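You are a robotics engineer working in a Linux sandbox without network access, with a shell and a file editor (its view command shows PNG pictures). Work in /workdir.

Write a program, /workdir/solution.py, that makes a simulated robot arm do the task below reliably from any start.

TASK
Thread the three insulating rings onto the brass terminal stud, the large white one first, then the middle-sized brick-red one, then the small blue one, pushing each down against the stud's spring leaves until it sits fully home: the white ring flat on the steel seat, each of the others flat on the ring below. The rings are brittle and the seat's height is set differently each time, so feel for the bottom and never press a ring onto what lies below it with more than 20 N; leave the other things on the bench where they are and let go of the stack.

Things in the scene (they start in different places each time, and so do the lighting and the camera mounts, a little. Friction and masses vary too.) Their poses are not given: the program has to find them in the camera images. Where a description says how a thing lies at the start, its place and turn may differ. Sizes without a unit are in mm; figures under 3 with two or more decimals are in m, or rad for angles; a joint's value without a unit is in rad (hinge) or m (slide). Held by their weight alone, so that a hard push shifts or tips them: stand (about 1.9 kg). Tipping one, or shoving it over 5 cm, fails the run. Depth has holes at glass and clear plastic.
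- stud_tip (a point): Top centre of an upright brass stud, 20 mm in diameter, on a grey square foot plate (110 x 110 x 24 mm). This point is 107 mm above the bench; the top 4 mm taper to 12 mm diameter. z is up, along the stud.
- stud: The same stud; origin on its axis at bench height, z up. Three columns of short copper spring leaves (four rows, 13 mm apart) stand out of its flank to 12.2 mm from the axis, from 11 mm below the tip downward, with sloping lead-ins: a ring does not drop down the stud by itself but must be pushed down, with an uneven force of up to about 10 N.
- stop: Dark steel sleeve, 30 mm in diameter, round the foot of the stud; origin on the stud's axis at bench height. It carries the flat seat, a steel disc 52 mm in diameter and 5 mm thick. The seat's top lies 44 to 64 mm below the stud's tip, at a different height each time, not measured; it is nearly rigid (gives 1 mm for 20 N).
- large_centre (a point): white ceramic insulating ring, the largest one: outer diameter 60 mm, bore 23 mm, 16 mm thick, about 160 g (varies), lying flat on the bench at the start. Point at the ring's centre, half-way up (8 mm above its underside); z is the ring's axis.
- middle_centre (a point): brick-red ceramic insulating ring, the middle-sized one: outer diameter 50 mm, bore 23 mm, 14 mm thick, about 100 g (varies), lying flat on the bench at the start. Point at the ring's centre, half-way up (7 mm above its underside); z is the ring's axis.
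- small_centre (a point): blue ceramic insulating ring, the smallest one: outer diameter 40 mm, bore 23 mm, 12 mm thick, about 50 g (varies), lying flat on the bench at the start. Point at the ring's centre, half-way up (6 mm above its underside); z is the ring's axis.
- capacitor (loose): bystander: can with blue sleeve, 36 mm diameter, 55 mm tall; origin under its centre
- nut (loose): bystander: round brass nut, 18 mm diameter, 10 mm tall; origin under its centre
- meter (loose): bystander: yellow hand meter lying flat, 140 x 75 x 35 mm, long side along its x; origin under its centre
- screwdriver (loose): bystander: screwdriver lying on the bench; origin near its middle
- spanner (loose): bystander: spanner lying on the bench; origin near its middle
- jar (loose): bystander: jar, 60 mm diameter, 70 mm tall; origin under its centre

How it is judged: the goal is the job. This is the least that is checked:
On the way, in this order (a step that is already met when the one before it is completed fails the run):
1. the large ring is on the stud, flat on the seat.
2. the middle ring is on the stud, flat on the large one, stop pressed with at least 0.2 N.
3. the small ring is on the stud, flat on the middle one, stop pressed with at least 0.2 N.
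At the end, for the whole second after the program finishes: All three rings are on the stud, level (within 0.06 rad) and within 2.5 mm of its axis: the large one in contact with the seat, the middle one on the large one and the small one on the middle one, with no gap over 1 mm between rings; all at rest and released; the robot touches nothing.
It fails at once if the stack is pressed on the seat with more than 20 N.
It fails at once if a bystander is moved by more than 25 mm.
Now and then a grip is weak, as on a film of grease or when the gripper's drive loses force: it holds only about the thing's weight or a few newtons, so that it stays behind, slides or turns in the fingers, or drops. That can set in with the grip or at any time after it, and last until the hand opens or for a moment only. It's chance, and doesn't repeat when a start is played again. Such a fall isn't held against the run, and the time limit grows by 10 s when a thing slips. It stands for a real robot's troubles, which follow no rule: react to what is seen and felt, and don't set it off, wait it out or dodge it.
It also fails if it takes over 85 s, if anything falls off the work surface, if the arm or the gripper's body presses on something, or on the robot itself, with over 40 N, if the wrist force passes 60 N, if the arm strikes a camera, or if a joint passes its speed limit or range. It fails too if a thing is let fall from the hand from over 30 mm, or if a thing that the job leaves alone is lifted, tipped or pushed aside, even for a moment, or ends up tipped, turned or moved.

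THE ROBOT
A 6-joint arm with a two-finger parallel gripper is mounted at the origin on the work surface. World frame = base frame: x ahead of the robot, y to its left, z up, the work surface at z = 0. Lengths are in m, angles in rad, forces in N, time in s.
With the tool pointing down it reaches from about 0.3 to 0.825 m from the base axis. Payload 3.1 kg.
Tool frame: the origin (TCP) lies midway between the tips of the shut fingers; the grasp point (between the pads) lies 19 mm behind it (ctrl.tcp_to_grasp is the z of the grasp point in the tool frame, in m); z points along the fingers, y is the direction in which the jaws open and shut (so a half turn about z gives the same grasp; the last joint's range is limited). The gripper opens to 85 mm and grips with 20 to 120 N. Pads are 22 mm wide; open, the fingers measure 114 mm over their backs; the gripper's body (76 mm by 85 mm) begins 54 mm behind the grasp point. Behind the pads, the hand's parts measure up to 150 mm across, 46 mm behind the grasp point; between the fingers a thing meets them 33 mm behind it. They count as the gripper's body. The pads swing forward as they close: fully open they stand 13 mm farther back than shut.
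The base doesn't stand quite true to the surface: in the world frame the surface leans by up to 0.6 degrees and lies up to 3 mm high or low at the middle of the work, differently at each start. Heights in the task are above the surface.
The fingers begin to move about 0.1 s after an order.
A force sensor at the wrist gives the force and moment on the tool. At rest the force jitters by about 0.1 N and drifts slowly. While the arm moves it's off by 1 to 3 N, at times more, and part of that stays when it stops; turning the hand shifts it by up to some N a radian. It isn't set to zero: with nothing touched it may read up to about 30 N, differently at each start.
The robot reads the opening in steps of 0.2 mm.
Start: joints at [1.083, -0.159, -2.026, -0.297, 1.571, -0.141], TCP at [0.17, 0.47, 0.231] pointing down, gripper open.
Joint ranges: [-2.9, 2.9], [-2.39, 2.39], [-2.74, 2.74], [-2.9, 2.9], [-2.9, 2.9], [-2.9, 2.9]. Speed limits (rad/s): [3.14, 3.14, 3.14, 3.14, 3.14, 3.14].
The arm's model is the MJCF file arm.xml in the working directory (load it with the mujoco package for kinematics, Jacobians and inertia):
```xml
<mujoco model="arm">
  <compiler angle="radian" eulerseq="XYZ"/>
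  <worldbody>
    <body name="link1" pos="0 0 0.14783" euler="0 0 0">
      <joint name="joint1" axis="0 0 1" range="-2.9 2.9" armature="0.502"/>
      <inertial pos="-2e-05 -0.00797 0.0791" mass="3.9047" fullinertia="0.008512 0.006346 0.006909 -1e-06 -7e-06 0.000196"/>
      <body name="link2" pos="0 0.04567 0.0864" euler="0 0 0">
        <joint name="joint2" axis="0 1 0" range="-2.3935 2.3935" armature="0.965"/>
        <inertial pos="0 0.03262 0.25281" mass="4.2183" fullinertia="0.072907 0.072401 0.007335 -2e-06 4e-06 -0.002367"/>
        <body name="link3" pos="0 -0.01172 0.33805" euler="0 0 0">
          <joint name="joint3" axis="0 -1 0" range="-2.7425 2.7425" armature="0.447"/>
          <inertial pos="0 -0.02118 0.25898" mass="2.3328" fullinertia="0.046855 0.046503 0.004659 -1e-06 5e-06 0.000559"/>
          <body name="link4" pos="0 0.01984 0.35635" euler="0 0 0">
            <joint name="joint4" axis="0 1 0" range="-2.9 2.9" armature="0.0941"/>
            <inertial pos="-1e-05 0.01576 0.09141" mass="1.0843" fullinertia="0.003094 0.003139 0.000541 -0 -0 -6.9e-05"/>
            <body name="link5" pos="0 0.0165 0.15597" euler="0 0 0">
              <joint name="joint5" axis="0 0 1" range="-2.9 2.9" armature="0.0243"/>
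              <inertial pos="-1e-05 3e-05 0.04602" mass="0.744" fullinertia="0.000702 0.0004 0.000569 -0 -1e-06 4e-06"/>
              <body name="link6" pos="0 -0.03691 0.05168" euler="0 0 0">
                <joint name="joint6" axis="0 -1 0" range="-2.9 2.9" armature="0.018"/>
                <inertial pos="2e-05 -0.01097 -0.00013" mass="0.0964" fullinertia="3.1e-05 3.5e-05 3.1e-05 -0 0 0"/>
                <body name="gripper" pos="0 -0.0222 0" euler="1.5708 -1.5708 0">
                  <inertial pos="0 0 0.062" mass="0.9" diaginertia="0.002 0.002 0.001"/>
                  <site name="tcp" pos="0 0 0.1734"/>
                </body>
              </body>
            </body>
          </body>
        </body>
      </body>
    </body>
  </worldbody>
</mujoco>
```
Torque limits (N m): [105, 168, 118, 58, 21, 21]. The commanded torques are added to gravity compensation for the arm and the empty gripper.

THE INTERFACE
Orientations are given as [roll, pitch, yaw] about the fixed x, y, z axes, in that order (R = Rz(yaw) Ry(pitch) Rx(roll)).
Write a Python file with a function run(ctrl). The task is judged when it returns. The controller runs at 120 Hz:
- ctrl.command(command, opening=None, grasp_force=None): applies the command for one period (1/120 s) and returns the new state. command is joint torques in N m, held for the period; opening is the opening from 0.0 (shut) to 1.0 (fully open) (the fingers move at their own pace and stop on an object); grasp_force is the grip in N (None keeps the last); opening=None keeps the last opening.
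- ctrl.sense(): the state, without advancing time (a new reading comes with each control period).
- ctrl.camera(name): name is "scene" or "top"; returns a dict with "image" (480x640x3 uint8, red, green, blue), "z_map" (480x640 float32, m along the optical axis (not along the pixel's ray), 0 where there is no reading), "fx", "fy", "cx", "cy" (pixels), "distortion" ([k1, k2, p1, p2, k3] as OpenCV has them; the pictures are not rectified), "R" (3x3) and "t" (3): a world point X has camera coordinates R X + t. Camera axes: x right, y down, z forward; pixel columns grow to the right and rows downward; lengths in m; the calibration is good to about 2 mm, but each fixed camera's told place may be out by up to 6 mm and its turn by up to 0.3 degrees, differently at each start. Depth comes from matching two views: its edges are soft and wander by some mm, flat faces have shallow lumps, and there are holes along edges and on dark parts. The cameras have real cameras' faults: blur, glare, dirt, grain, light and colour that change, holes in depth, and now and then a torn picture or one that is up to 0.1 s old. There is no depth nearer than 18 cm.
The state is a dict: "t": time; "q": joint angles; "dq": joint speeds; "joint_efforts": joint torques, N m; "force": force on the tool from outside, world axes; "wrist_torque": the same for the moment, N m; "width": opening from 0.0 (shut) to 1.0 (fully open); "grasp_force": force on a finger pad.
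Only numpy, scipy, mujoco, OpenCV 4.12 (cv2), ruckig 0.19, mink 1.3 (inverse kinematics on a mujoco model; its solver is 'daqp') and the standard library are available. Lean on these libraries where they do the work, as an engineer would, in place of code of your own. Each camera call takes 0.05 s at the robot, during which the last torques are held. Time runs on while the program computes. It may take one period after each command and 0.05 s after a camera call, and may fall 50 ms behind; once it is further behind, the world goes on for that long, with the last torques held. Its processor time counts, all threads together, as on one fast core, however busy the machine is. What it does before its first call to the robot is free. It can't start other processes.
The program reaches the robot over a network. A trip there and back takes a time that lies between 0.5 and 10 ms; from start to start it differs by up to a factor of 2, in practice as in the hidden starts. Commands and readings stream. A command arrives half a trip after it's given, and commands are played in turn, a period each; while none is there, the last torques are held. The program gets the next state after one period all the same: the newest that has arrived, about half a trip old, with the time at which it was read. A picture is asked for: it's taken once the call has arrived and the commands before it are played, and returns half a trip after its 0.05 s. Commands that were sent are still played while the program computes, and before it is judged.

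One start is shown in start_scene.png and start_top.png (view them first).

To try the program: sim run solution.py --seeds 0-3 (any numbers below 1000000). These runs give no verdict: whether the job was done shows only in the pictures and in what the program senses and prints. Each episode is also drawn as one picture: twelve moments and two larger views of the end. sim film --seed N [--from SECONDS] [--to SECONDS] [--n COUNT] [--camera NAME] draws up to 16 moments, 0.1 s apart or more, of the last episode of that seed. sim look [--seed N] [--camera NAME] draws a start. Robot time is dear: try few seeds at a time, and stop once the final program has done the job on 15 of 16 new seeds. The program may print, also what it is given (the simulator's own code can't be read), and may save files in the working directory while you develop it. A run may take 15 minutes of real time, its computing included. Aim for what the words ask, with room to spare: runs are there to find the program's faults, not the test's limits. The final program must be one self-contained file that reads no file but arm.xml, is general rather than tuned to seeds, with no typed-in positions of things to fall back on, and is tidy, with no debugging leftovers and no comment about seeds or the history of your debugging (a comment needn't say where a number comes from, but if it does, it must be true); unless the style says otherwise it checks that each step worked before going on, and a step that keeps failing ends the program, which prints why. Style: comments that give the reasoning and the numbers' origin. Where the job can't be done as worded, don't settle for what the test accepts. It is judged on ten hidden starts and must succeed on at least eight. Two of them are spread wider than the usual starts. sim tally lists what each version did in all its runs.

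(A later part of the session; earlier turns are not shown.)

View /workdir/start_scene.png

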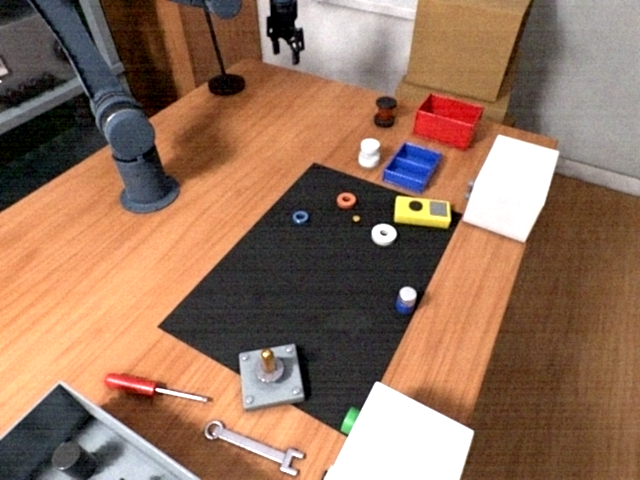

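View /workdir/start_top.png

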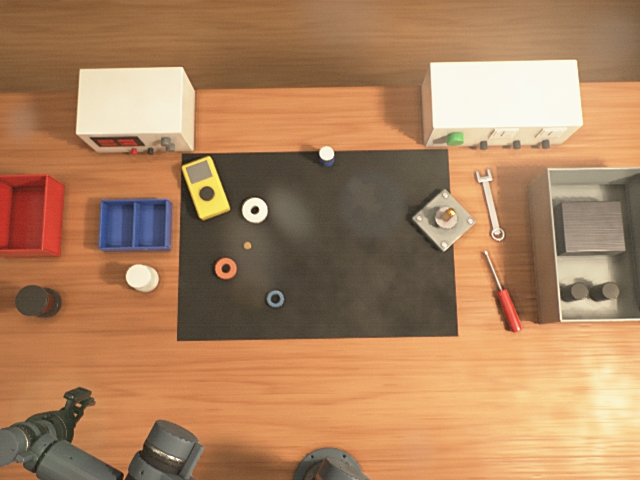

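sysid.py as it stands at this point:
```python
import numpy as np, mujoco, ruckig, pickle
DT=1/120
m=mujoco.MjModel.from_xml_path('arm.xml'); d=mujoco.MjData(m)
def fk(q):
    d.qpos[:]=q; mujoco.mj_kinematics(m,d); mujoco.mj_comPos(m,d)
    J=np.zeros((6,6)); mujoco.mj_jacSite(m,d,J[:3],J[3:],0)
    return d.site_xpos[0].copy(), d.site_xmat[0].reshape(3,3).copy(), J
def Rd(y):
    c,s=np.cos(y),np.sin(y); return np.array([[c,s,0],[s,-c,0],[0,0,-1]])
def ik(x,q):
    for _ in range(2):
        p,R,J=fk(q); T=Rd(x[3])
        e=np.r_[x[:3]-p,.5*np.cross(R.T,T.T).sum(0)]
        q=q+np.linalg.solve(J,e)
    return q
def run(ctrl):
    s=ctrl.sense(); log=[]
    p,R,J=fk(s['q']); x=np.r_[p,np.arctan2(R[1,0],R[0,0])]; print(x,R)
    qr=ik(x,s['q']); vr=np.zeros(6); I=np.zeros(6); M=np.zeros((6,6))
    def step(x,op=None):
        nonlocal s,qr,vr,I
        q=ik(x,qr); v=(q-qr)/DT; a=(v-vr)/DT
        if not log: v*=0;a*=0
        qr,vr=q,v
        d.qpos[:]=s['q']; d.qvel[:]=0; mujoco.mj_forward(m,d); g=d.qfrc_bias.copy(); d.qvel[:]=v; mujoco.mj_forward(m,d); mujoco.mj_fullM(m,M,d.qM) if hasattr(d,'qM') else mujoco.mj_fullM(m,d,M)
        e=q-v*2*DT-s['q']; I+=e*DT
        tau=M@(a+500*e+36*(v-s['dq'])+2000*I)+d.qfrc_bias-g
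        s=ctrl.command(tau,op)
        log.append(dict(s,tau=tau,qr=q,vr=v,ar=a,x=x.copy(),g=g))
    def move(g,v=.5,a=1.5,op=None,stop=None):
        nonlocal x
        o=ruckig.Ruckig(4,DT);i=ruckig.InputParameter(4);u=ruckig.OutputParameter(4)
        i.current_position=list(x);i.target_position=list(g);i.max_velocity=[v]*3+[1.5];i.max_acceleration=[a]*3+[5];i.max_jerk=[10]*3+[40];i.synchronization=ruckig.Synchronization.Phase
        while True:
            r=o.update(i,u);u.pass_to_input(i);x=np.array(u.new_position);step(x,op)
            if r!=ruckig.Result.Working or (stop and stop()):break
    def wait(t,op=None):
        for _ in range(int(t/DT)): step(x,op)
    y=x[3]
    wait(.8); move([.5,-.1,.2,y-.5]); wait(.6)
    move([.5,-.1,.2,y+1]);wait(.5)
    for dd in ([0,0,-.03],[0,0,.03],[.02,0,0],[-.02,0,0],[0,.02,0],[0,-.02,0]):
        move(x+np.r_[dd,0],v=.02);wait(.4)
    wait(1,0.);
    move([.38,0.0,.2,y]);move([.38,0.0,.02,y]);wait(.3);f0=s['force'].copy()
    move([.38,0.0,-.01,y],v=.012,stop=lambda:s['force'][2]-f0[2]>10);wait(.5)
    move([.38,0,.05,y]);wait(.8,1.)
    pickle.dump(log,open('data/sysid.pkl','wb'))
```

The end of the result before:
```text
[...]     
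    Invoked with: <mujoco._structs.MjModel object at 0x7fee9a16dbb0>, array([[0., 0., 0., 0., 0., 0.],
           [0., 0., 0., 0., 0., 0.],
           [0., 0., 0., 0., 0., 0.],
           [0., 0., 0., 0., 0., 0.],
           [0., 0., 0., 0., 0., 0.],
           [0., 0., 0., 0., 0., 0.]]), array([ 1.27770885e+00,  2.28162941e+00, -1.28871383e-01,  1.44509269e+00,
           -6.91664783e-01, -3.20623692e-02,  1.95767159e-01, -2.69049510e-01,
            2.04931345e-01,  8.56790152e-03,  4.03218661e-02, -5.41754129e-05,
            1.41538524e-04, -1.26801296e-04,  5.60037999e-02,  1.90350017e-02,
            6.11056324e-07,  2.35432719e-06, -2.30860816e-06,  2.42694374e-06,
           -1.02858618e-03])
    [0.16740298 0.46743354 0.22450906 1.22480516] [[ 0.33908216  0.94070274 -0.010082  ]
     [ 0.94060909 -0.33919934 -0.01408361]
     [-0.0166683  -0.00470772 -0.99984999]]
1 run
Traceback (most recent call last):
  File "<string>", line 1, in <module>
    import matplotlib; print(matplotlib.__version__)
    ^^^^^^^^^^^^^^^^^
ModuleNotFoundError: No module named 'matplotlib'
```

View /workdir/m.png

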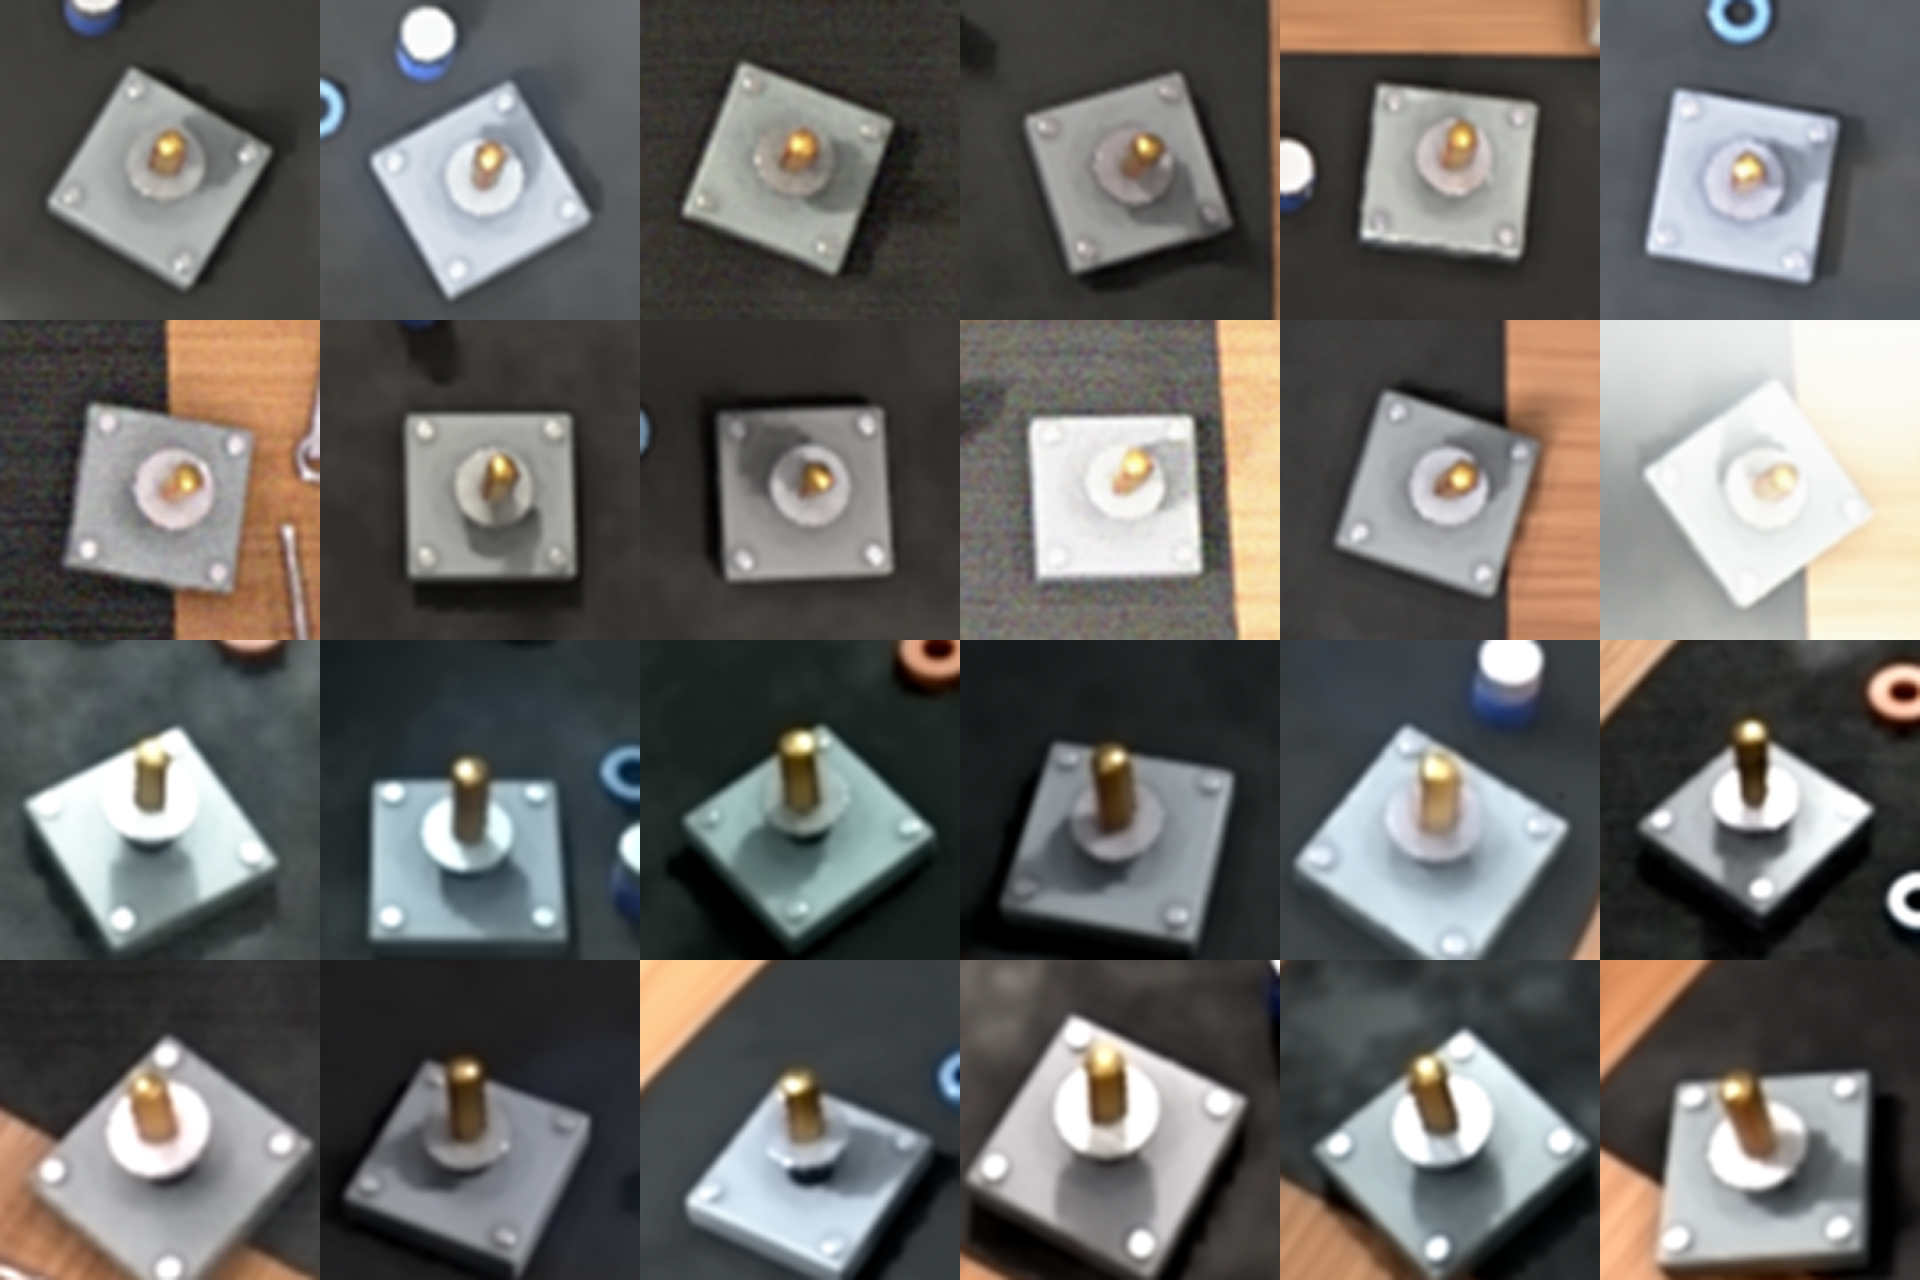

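```bash
cd /workdir; sed -i 's/mujoco.mj_fullM(m,M,d.qM) if hasattr(d,.qM.) else //' sysid.py; sim run sysid.py --seeds 0
cat > pl.py <<'E'
import numpy as np,cv2
COL=[(0,0,220),(0,150,0),(220,0,0),(0,150,200),(180,0,180),(120,120,0)]
def plot(panels,fn='m.png',W=1800,H=210):
    out=[]
    for name,t,Y in panels:
        Y=np.asarray(Y,float).reshape(len(t),-1); im=np.full((H,W,3),255,'u1'); lo,hi=np.nanmin(Y),np.nanmax(Y); hi+=1e-9
        fx=lambda a:70+(a-t.min())/(t.max()-t.min())*(W-80); fy=lambda a:H-15-(a-lo)/(hi-lo)*(H-30)
        def ticks(a,b,n):
            s=10**np.floor(np.log10((b-a)/n)); s*=min(k for k in(1,2,5,10) if (b-a)/(s*k)<=n); return np.arange(np.ceil(a/s)*s,b,s)
        for a in ticks(lo,hi,8): cv2.line(im,(70,int(fy(a))),(W,int(fy(a))),(225,)*3); cv2.putText(im,f'{a:.4g}',(2,int(fy(a))+4),0,.42,(0,0,0))
        for a in ticks(t.min(),t.max(),30): cv2.line(im,(int(fx(a)),0),(int(fx(a)),H-15),(225,)*3); cv2.putText(im,f'{a:.4g}',(int(fx(a))-8,H-2),0,.42,(0,0,0))
        for j in range(Y.shape[1]): cv2.polylines(im,[np.c_[fx(t),fy(Y[:,j])].astype('i4')],False,COL[j%6],1,cv2.LINE_AA)
        cv2.putText(im,name,(80,14),0,.55,(0,0,0)); out.append(im)
    cv2.imwrite(fn,np.vstack(out))
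E
cat > a.py <<'E'
import pickle;from pl import *;from sysid import fk
L=pickle.load(open('data/sysid.pkl','rb'));G=lambda k:np.array([l[k] for l in L]);t=G('t')
P=np.array([fk(q)[0] for q in G('q')])
plot([('x',t,P),('err mm',t,1e3*(P-G('x')[:,:3])),('qerr mrad',t,1e3*(G('q')-G('qr'))),('tau',t,G('tau')[:,:3]),('tau',t,G('tau')[:,3:]),('F',t,G('force')),('T',t,G('wrist_torque')),('w',t,G('width'))])
print(np.unique(np.round(np.diff(t)*120,2),return_counts=True))
E
python a.py
```

View /workdir/m.png

```text
seed 0: stopped at 1.35 s: joint 4 passed its speed limit (1.35 s)
  peaks (forces smoothed over 0.04 s; joint_speed as a share of its limit): {'wrist_N': 52.78, 'joint_speed': 1.23}
  printed:
    [0.16740298 0.46743354 0.22450906 1.22480516] [[ 0.33908216  0.94070274 -0.010082  ]
     [ 0.94060909 -0.33919934 -0.01408361]
     [-0.0166683  -0.00470772 -0.99984999]]
seed 0 drawn, picture: /workdir/pics/film_14_0.png
1 run
Traceback (most recent call last):
  File "/workdir/a.py", line 2, in <module>
    L=pickle.load(open('data/sysid.pkl','rb'));G=lambda k:np.array([l[k] for l in L]);t=G('t')
                  ~~~~^^^^^^^^^^^^^^^^^^^^^^^
FileNotFoundError: [Errno 2] No such file or directory: 'data/sysid.pkl'
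```

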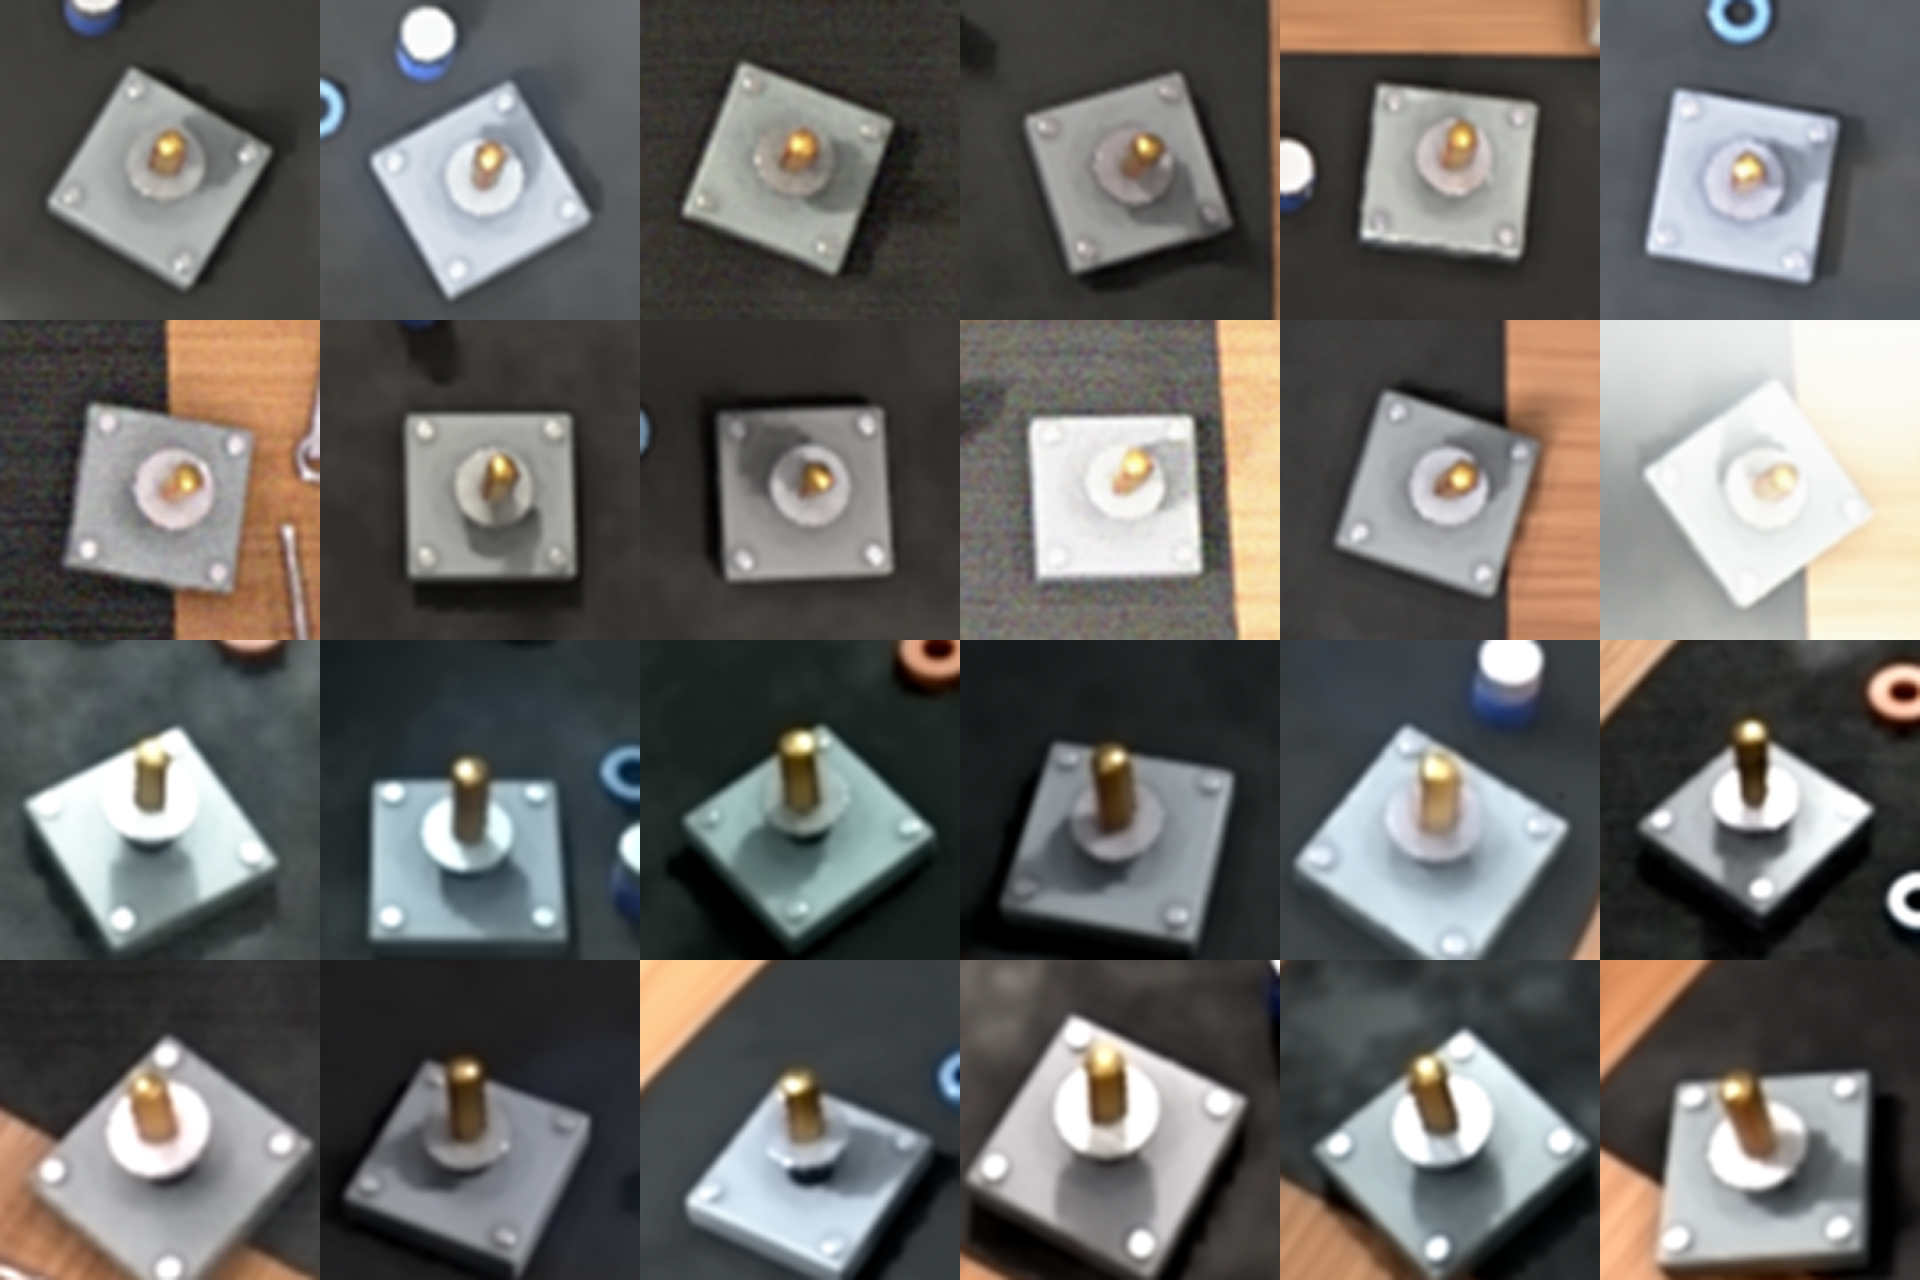

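```bash
cd /workdir; python - <<'E'
s=open('sysid.py').read()
s=s.replace("tau=M@(a+500*e+36*(v-s['dq'])+2000*I)+d.qfrc_bias-g","tau=M@(a+100*e+14*(v-s['dq'])+150*I)+d.qfrc_bias-g+ex")
s=s.replace("log=[]","log=[]; ex=np.zeros(6)").replace("g=g))","g=g,ex=ex.copy()))")
s=s[:s.index("    y=x[3]")]+'''    y=x[3]
    try:
        wait(.6); move([.5,0,.3,y-.5],v=.4,a=1); wait(.6)
        rng=np.random.default_rng(0)
        for j,A in enumerate([5,6,5,2,.8,.5]):
            for k in range(240):
                tt=k*DT
                ex[:]=0; ex[j]=A*(np.sin(2*np.pi*(2*tt+7*tt*tt))*min(1,(240-k)/10))
                step(x)
            ex[:]=0
        wait(.3)
        for dd in ([0,0,-.03,0],[0,0,.03,0],[0,.03,0,.1],[0,-.03,0,-.1]):
            move(x+dd,v=.02);wait(.3)
    finally:
        pickle.dump(log,open('data/sysid.pkl','wb'))
'''
open('sysid.py','w').write(s)
E
sim run sysid.py --seeds 0; python a.py
```

View /workdir/m.png

```text
seed 0: ran (24.16 s, 0.12 s of it while the program computed)
  peaks (forces smoothed over 0.04 s; joint_speed as a share of its limit): {'wrist_N': 5.9, 'joint_speed': 0.4}
  printed:
    [0.16740298 0.46743354 0.22450906 1.22480516] [[ 0.33908216  0.94070274 -0.010082  ]
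     [ 0.94060909 -0.33919934 -0.01408361]
     [-0.0166683  -0.00470772 -0.99984999]]
seed 0 drawn, picture: /workdir/pics/film_15_0.png
1 run
(array([1.  , 1.01]), array([1818,  910]))
```

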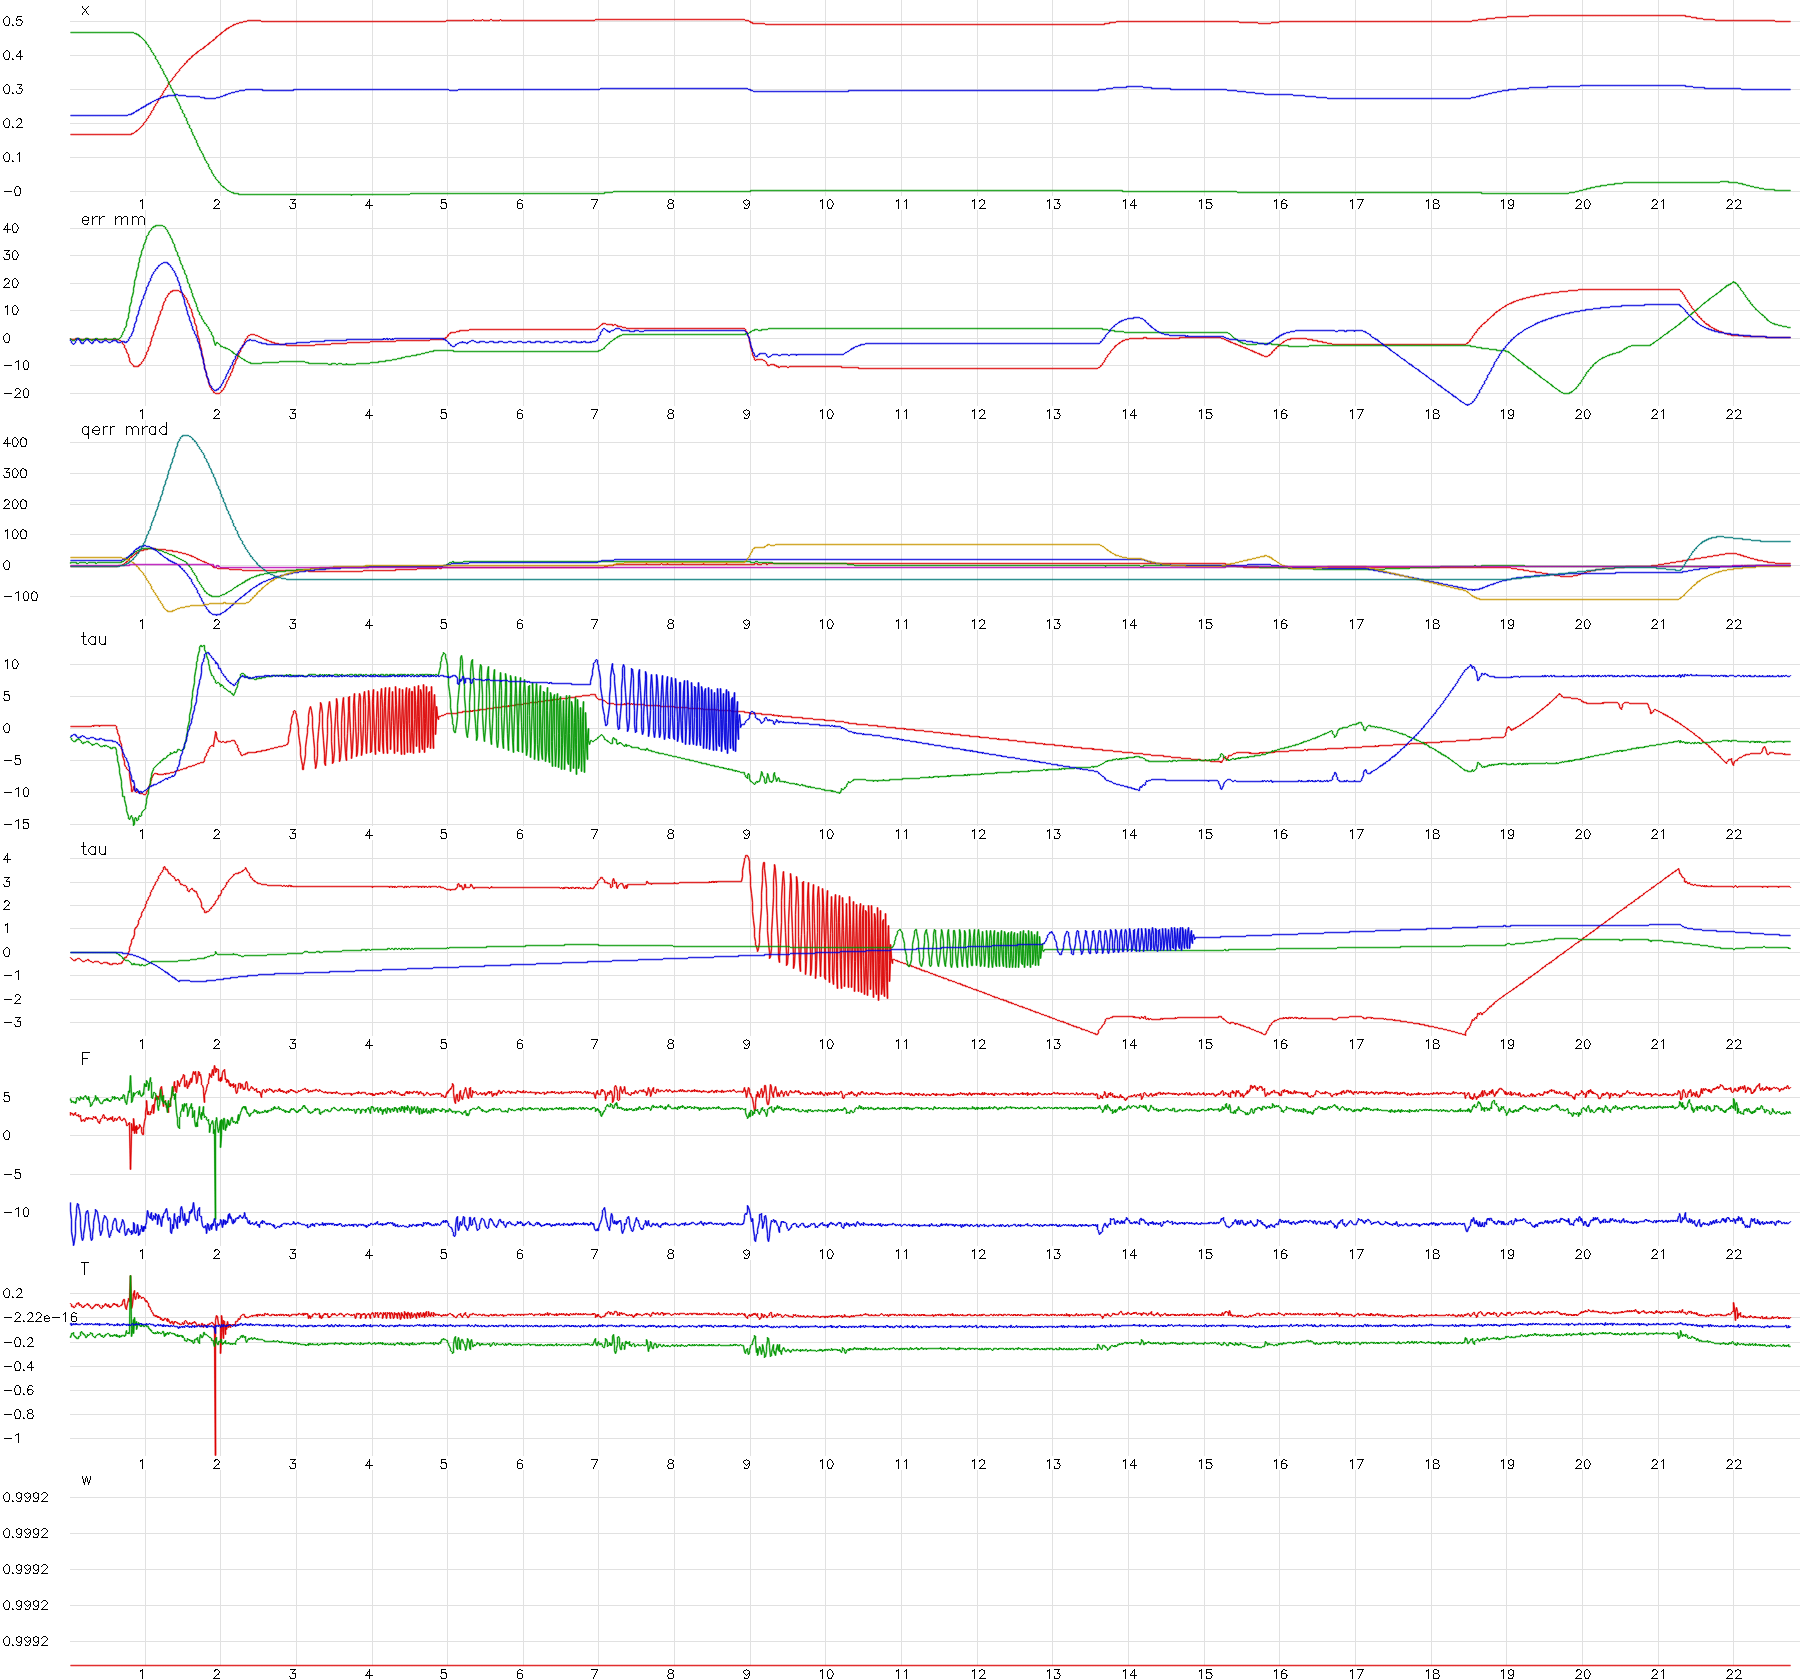

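```bash
cd /workdir; cat > b.py <<'E'
import pickle,sys;from pl import *
L=pickle.load(open('data/sysid.pkl','rb'));G=lambda k:np.array([l[k] for l in L]);t=G('t')
q,dq,ef,tau,g=G('q'),G('dq'),G('joint_efforts'),G('tau'),G('g')
m=t<2.8;P=[]
for j in (0,1,2,3):
    P.append((f'dq{j+1}, diff q',t[m],np.c_[dq[m,j],np.gradient(q[:,j],t)[m]]))
    P.append((f'eff-g, tau',t[m],np.c_[(ef-g)[m,j],tau[m,j]]))
plot(P)
m=t<.6
np.set_printoptions(precision=4,suppress=True,linewidth=150)
print(np.c_[t,q[:,1:4],dq[:,1:4],ef[:,1:4],g[:,1:4]][:24])
m=(t>12)&(t<13); print(q[m].std(0)*1e3,dq[m].std(0),ef[m].std(0))
E
python b.py
```

View /workdir/m.png

```text
[[  0.0083  -0.1539  -2.0322  -0.2898  -0.0001  -0.0001   0.0005 -15.3883  19.494   -4.4467 -15.2881  19.5183  -4.4564]
 [  0.0167  -0.1535  -2.0326  -0.2896  -0.0005   0.0008  -0.0002 -16.7422  18.2295  -4.6729 -15.291   19.5153  -4.4557]
 [  0.025   -0.1531  -2.033   -0.2894  -0.      -0.0001  -0.0001 -16.8453  18.2479  -4.6831 -15.2964  19.5108  -4.4545]
 [  0.0333  -0.1527  -2.0333  -0.2891  -0.001   -0.      -0.0003 -16.9549  18.2824  -4.7059 -15.3022  19.5059  -4.4533]
 [  0.0417  -0.1524  -2.0336  -0.2889   0.001    0.0007   0.0011 -17.1122  18.3801  -4.7324 -15.3075  19.5012  -4.4522]
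 [  0.05    -0.1523  -2.0338  -0.2888   0.0002   0.0004   0.0015 -17.2181  18.4294  -4.75   -15.3115  19.4974  -4.4512]
 [  0.0583  -0.1523  -2.0338  -0.2889   0.0009  -0.0012  -0.0006 -17.3945  18.5057  -4.7838 -15.3138  19.4952  -4.4507]
 [  0.0667  -0.1524  -2.0336  -0.289    0.0001  -0.0004   0.0013 -17.4395  18.518   -4.7984 -15.3137  19.4952  -4.4507]
 [  0.075   -0.1527  -2.0333  -0.2892  -0.0007   0.0006  -0.0002 -17.4984  18.5455  -4.7965 -15.3125  19.4975  -4.4513]
 [  0.0833  -0.153   -2.033   -0.2894   0.       0.0001   0.0017 -17.4356  18.4752  -4.8017 -15.3076  19.5013  -4.4522]
 [  0.0917  -0.1534  -2.0326  -0.2896  -0.       0.0004   0.001  -17.3212  18.3731  -4.7696 -15.3036  19.5056  -4.4533]
 [  0.1     -0.1537  -2.0323  -0.2898  -0.0009  -0.0003  -0.0005 -17.2664  18.3018  -4.7701 -15.2978  19.5102  -4.4544]
 [  0.1083  -0.1539  -2.0321  -0.2899  -0.0014   0.0001  -0.0008 -17.171   18.2078  -4.7365 -15.2938  19.514   -4.4554]
 [  0.1167  -0.1539  -2.0321  -0.2899   0.0004  -0.0011  -0.0006 -17.0723  18.1239  -4.7203 -15.2907  19.5162  -4.4559]
 [  0.125   -0.1538  -2.0323  -0.2898   0.0006   0.0002  -0.0018 -17.0154  18.059   -4.714  -15.2904  19.5165  -4.456 ]
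 [  0.1333  -0.1536  -2.0325  -0.2896   0.0007   0.0006  -0.0001 -17.0946  18.084   -4.7264 -15.2908  19.515   -4.4555]
 [  0.1417  -0.1533  -2.0328  -0.2895  -0.0009  -0.0008  -0.0002 -17.1463  18.0695  -4.7299 -15.2952  19.5116  -4.4548]
 [  0.15    -0.1529  -2.0331  -0.2892   0.0005  -0.      -0.0001 -17.2577  18.1016  -4.7488 -15.2999  19.5079  -4.4539]
 [  0.1583  -0.1526  -2.0335  -0.2891   0.0001   0.0007   0.     -17.3243  18.167   -4.7818 -15.3042  19.5037  -4.4528]
 [  0.1667  -0.1525  -2.0336  -0.289    0.0009   0.0009  -0.0003 -17.4885  18.2279  -4.7982 -15.3084  19.4999  -4.4519]
 [  0.175   -0.1524  -2.0337  -0.289    0.0001   0.001   -0.0005 -17.575   18.2572  -4.8212 -15.3115  19.4976  -4.4513]
 [  0.1833  -0.1525  -2.0336  -0.289   -0.0015  -0.0008   0.0007 -17.6839  18.2936  -4.8191 -15.3119  19.497   -4.4512]
 [  0.1917  -0.1527  -2.0333  -0.2891   0.0004   0.0002   0.0001 -17.6814  18.2785  -4.8247 -15.3111  19.498   -4.4514]
 [  0.2     -0.1529  -2.0331  -0.2893  -0.002    0.0006  -0.0005 -17.6529  18.2704  -4.8391 -15.3082  19.5009  -4.4521]]
[0.0127 0.0133 0.0142 0.0137 0.0136 0.0137] [0.0007 0.0008 0.0008 0.0007 0.0008 0.0006] [0.3635 0.2103 0.5445 0.3411 0.5168 0.1318]
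```

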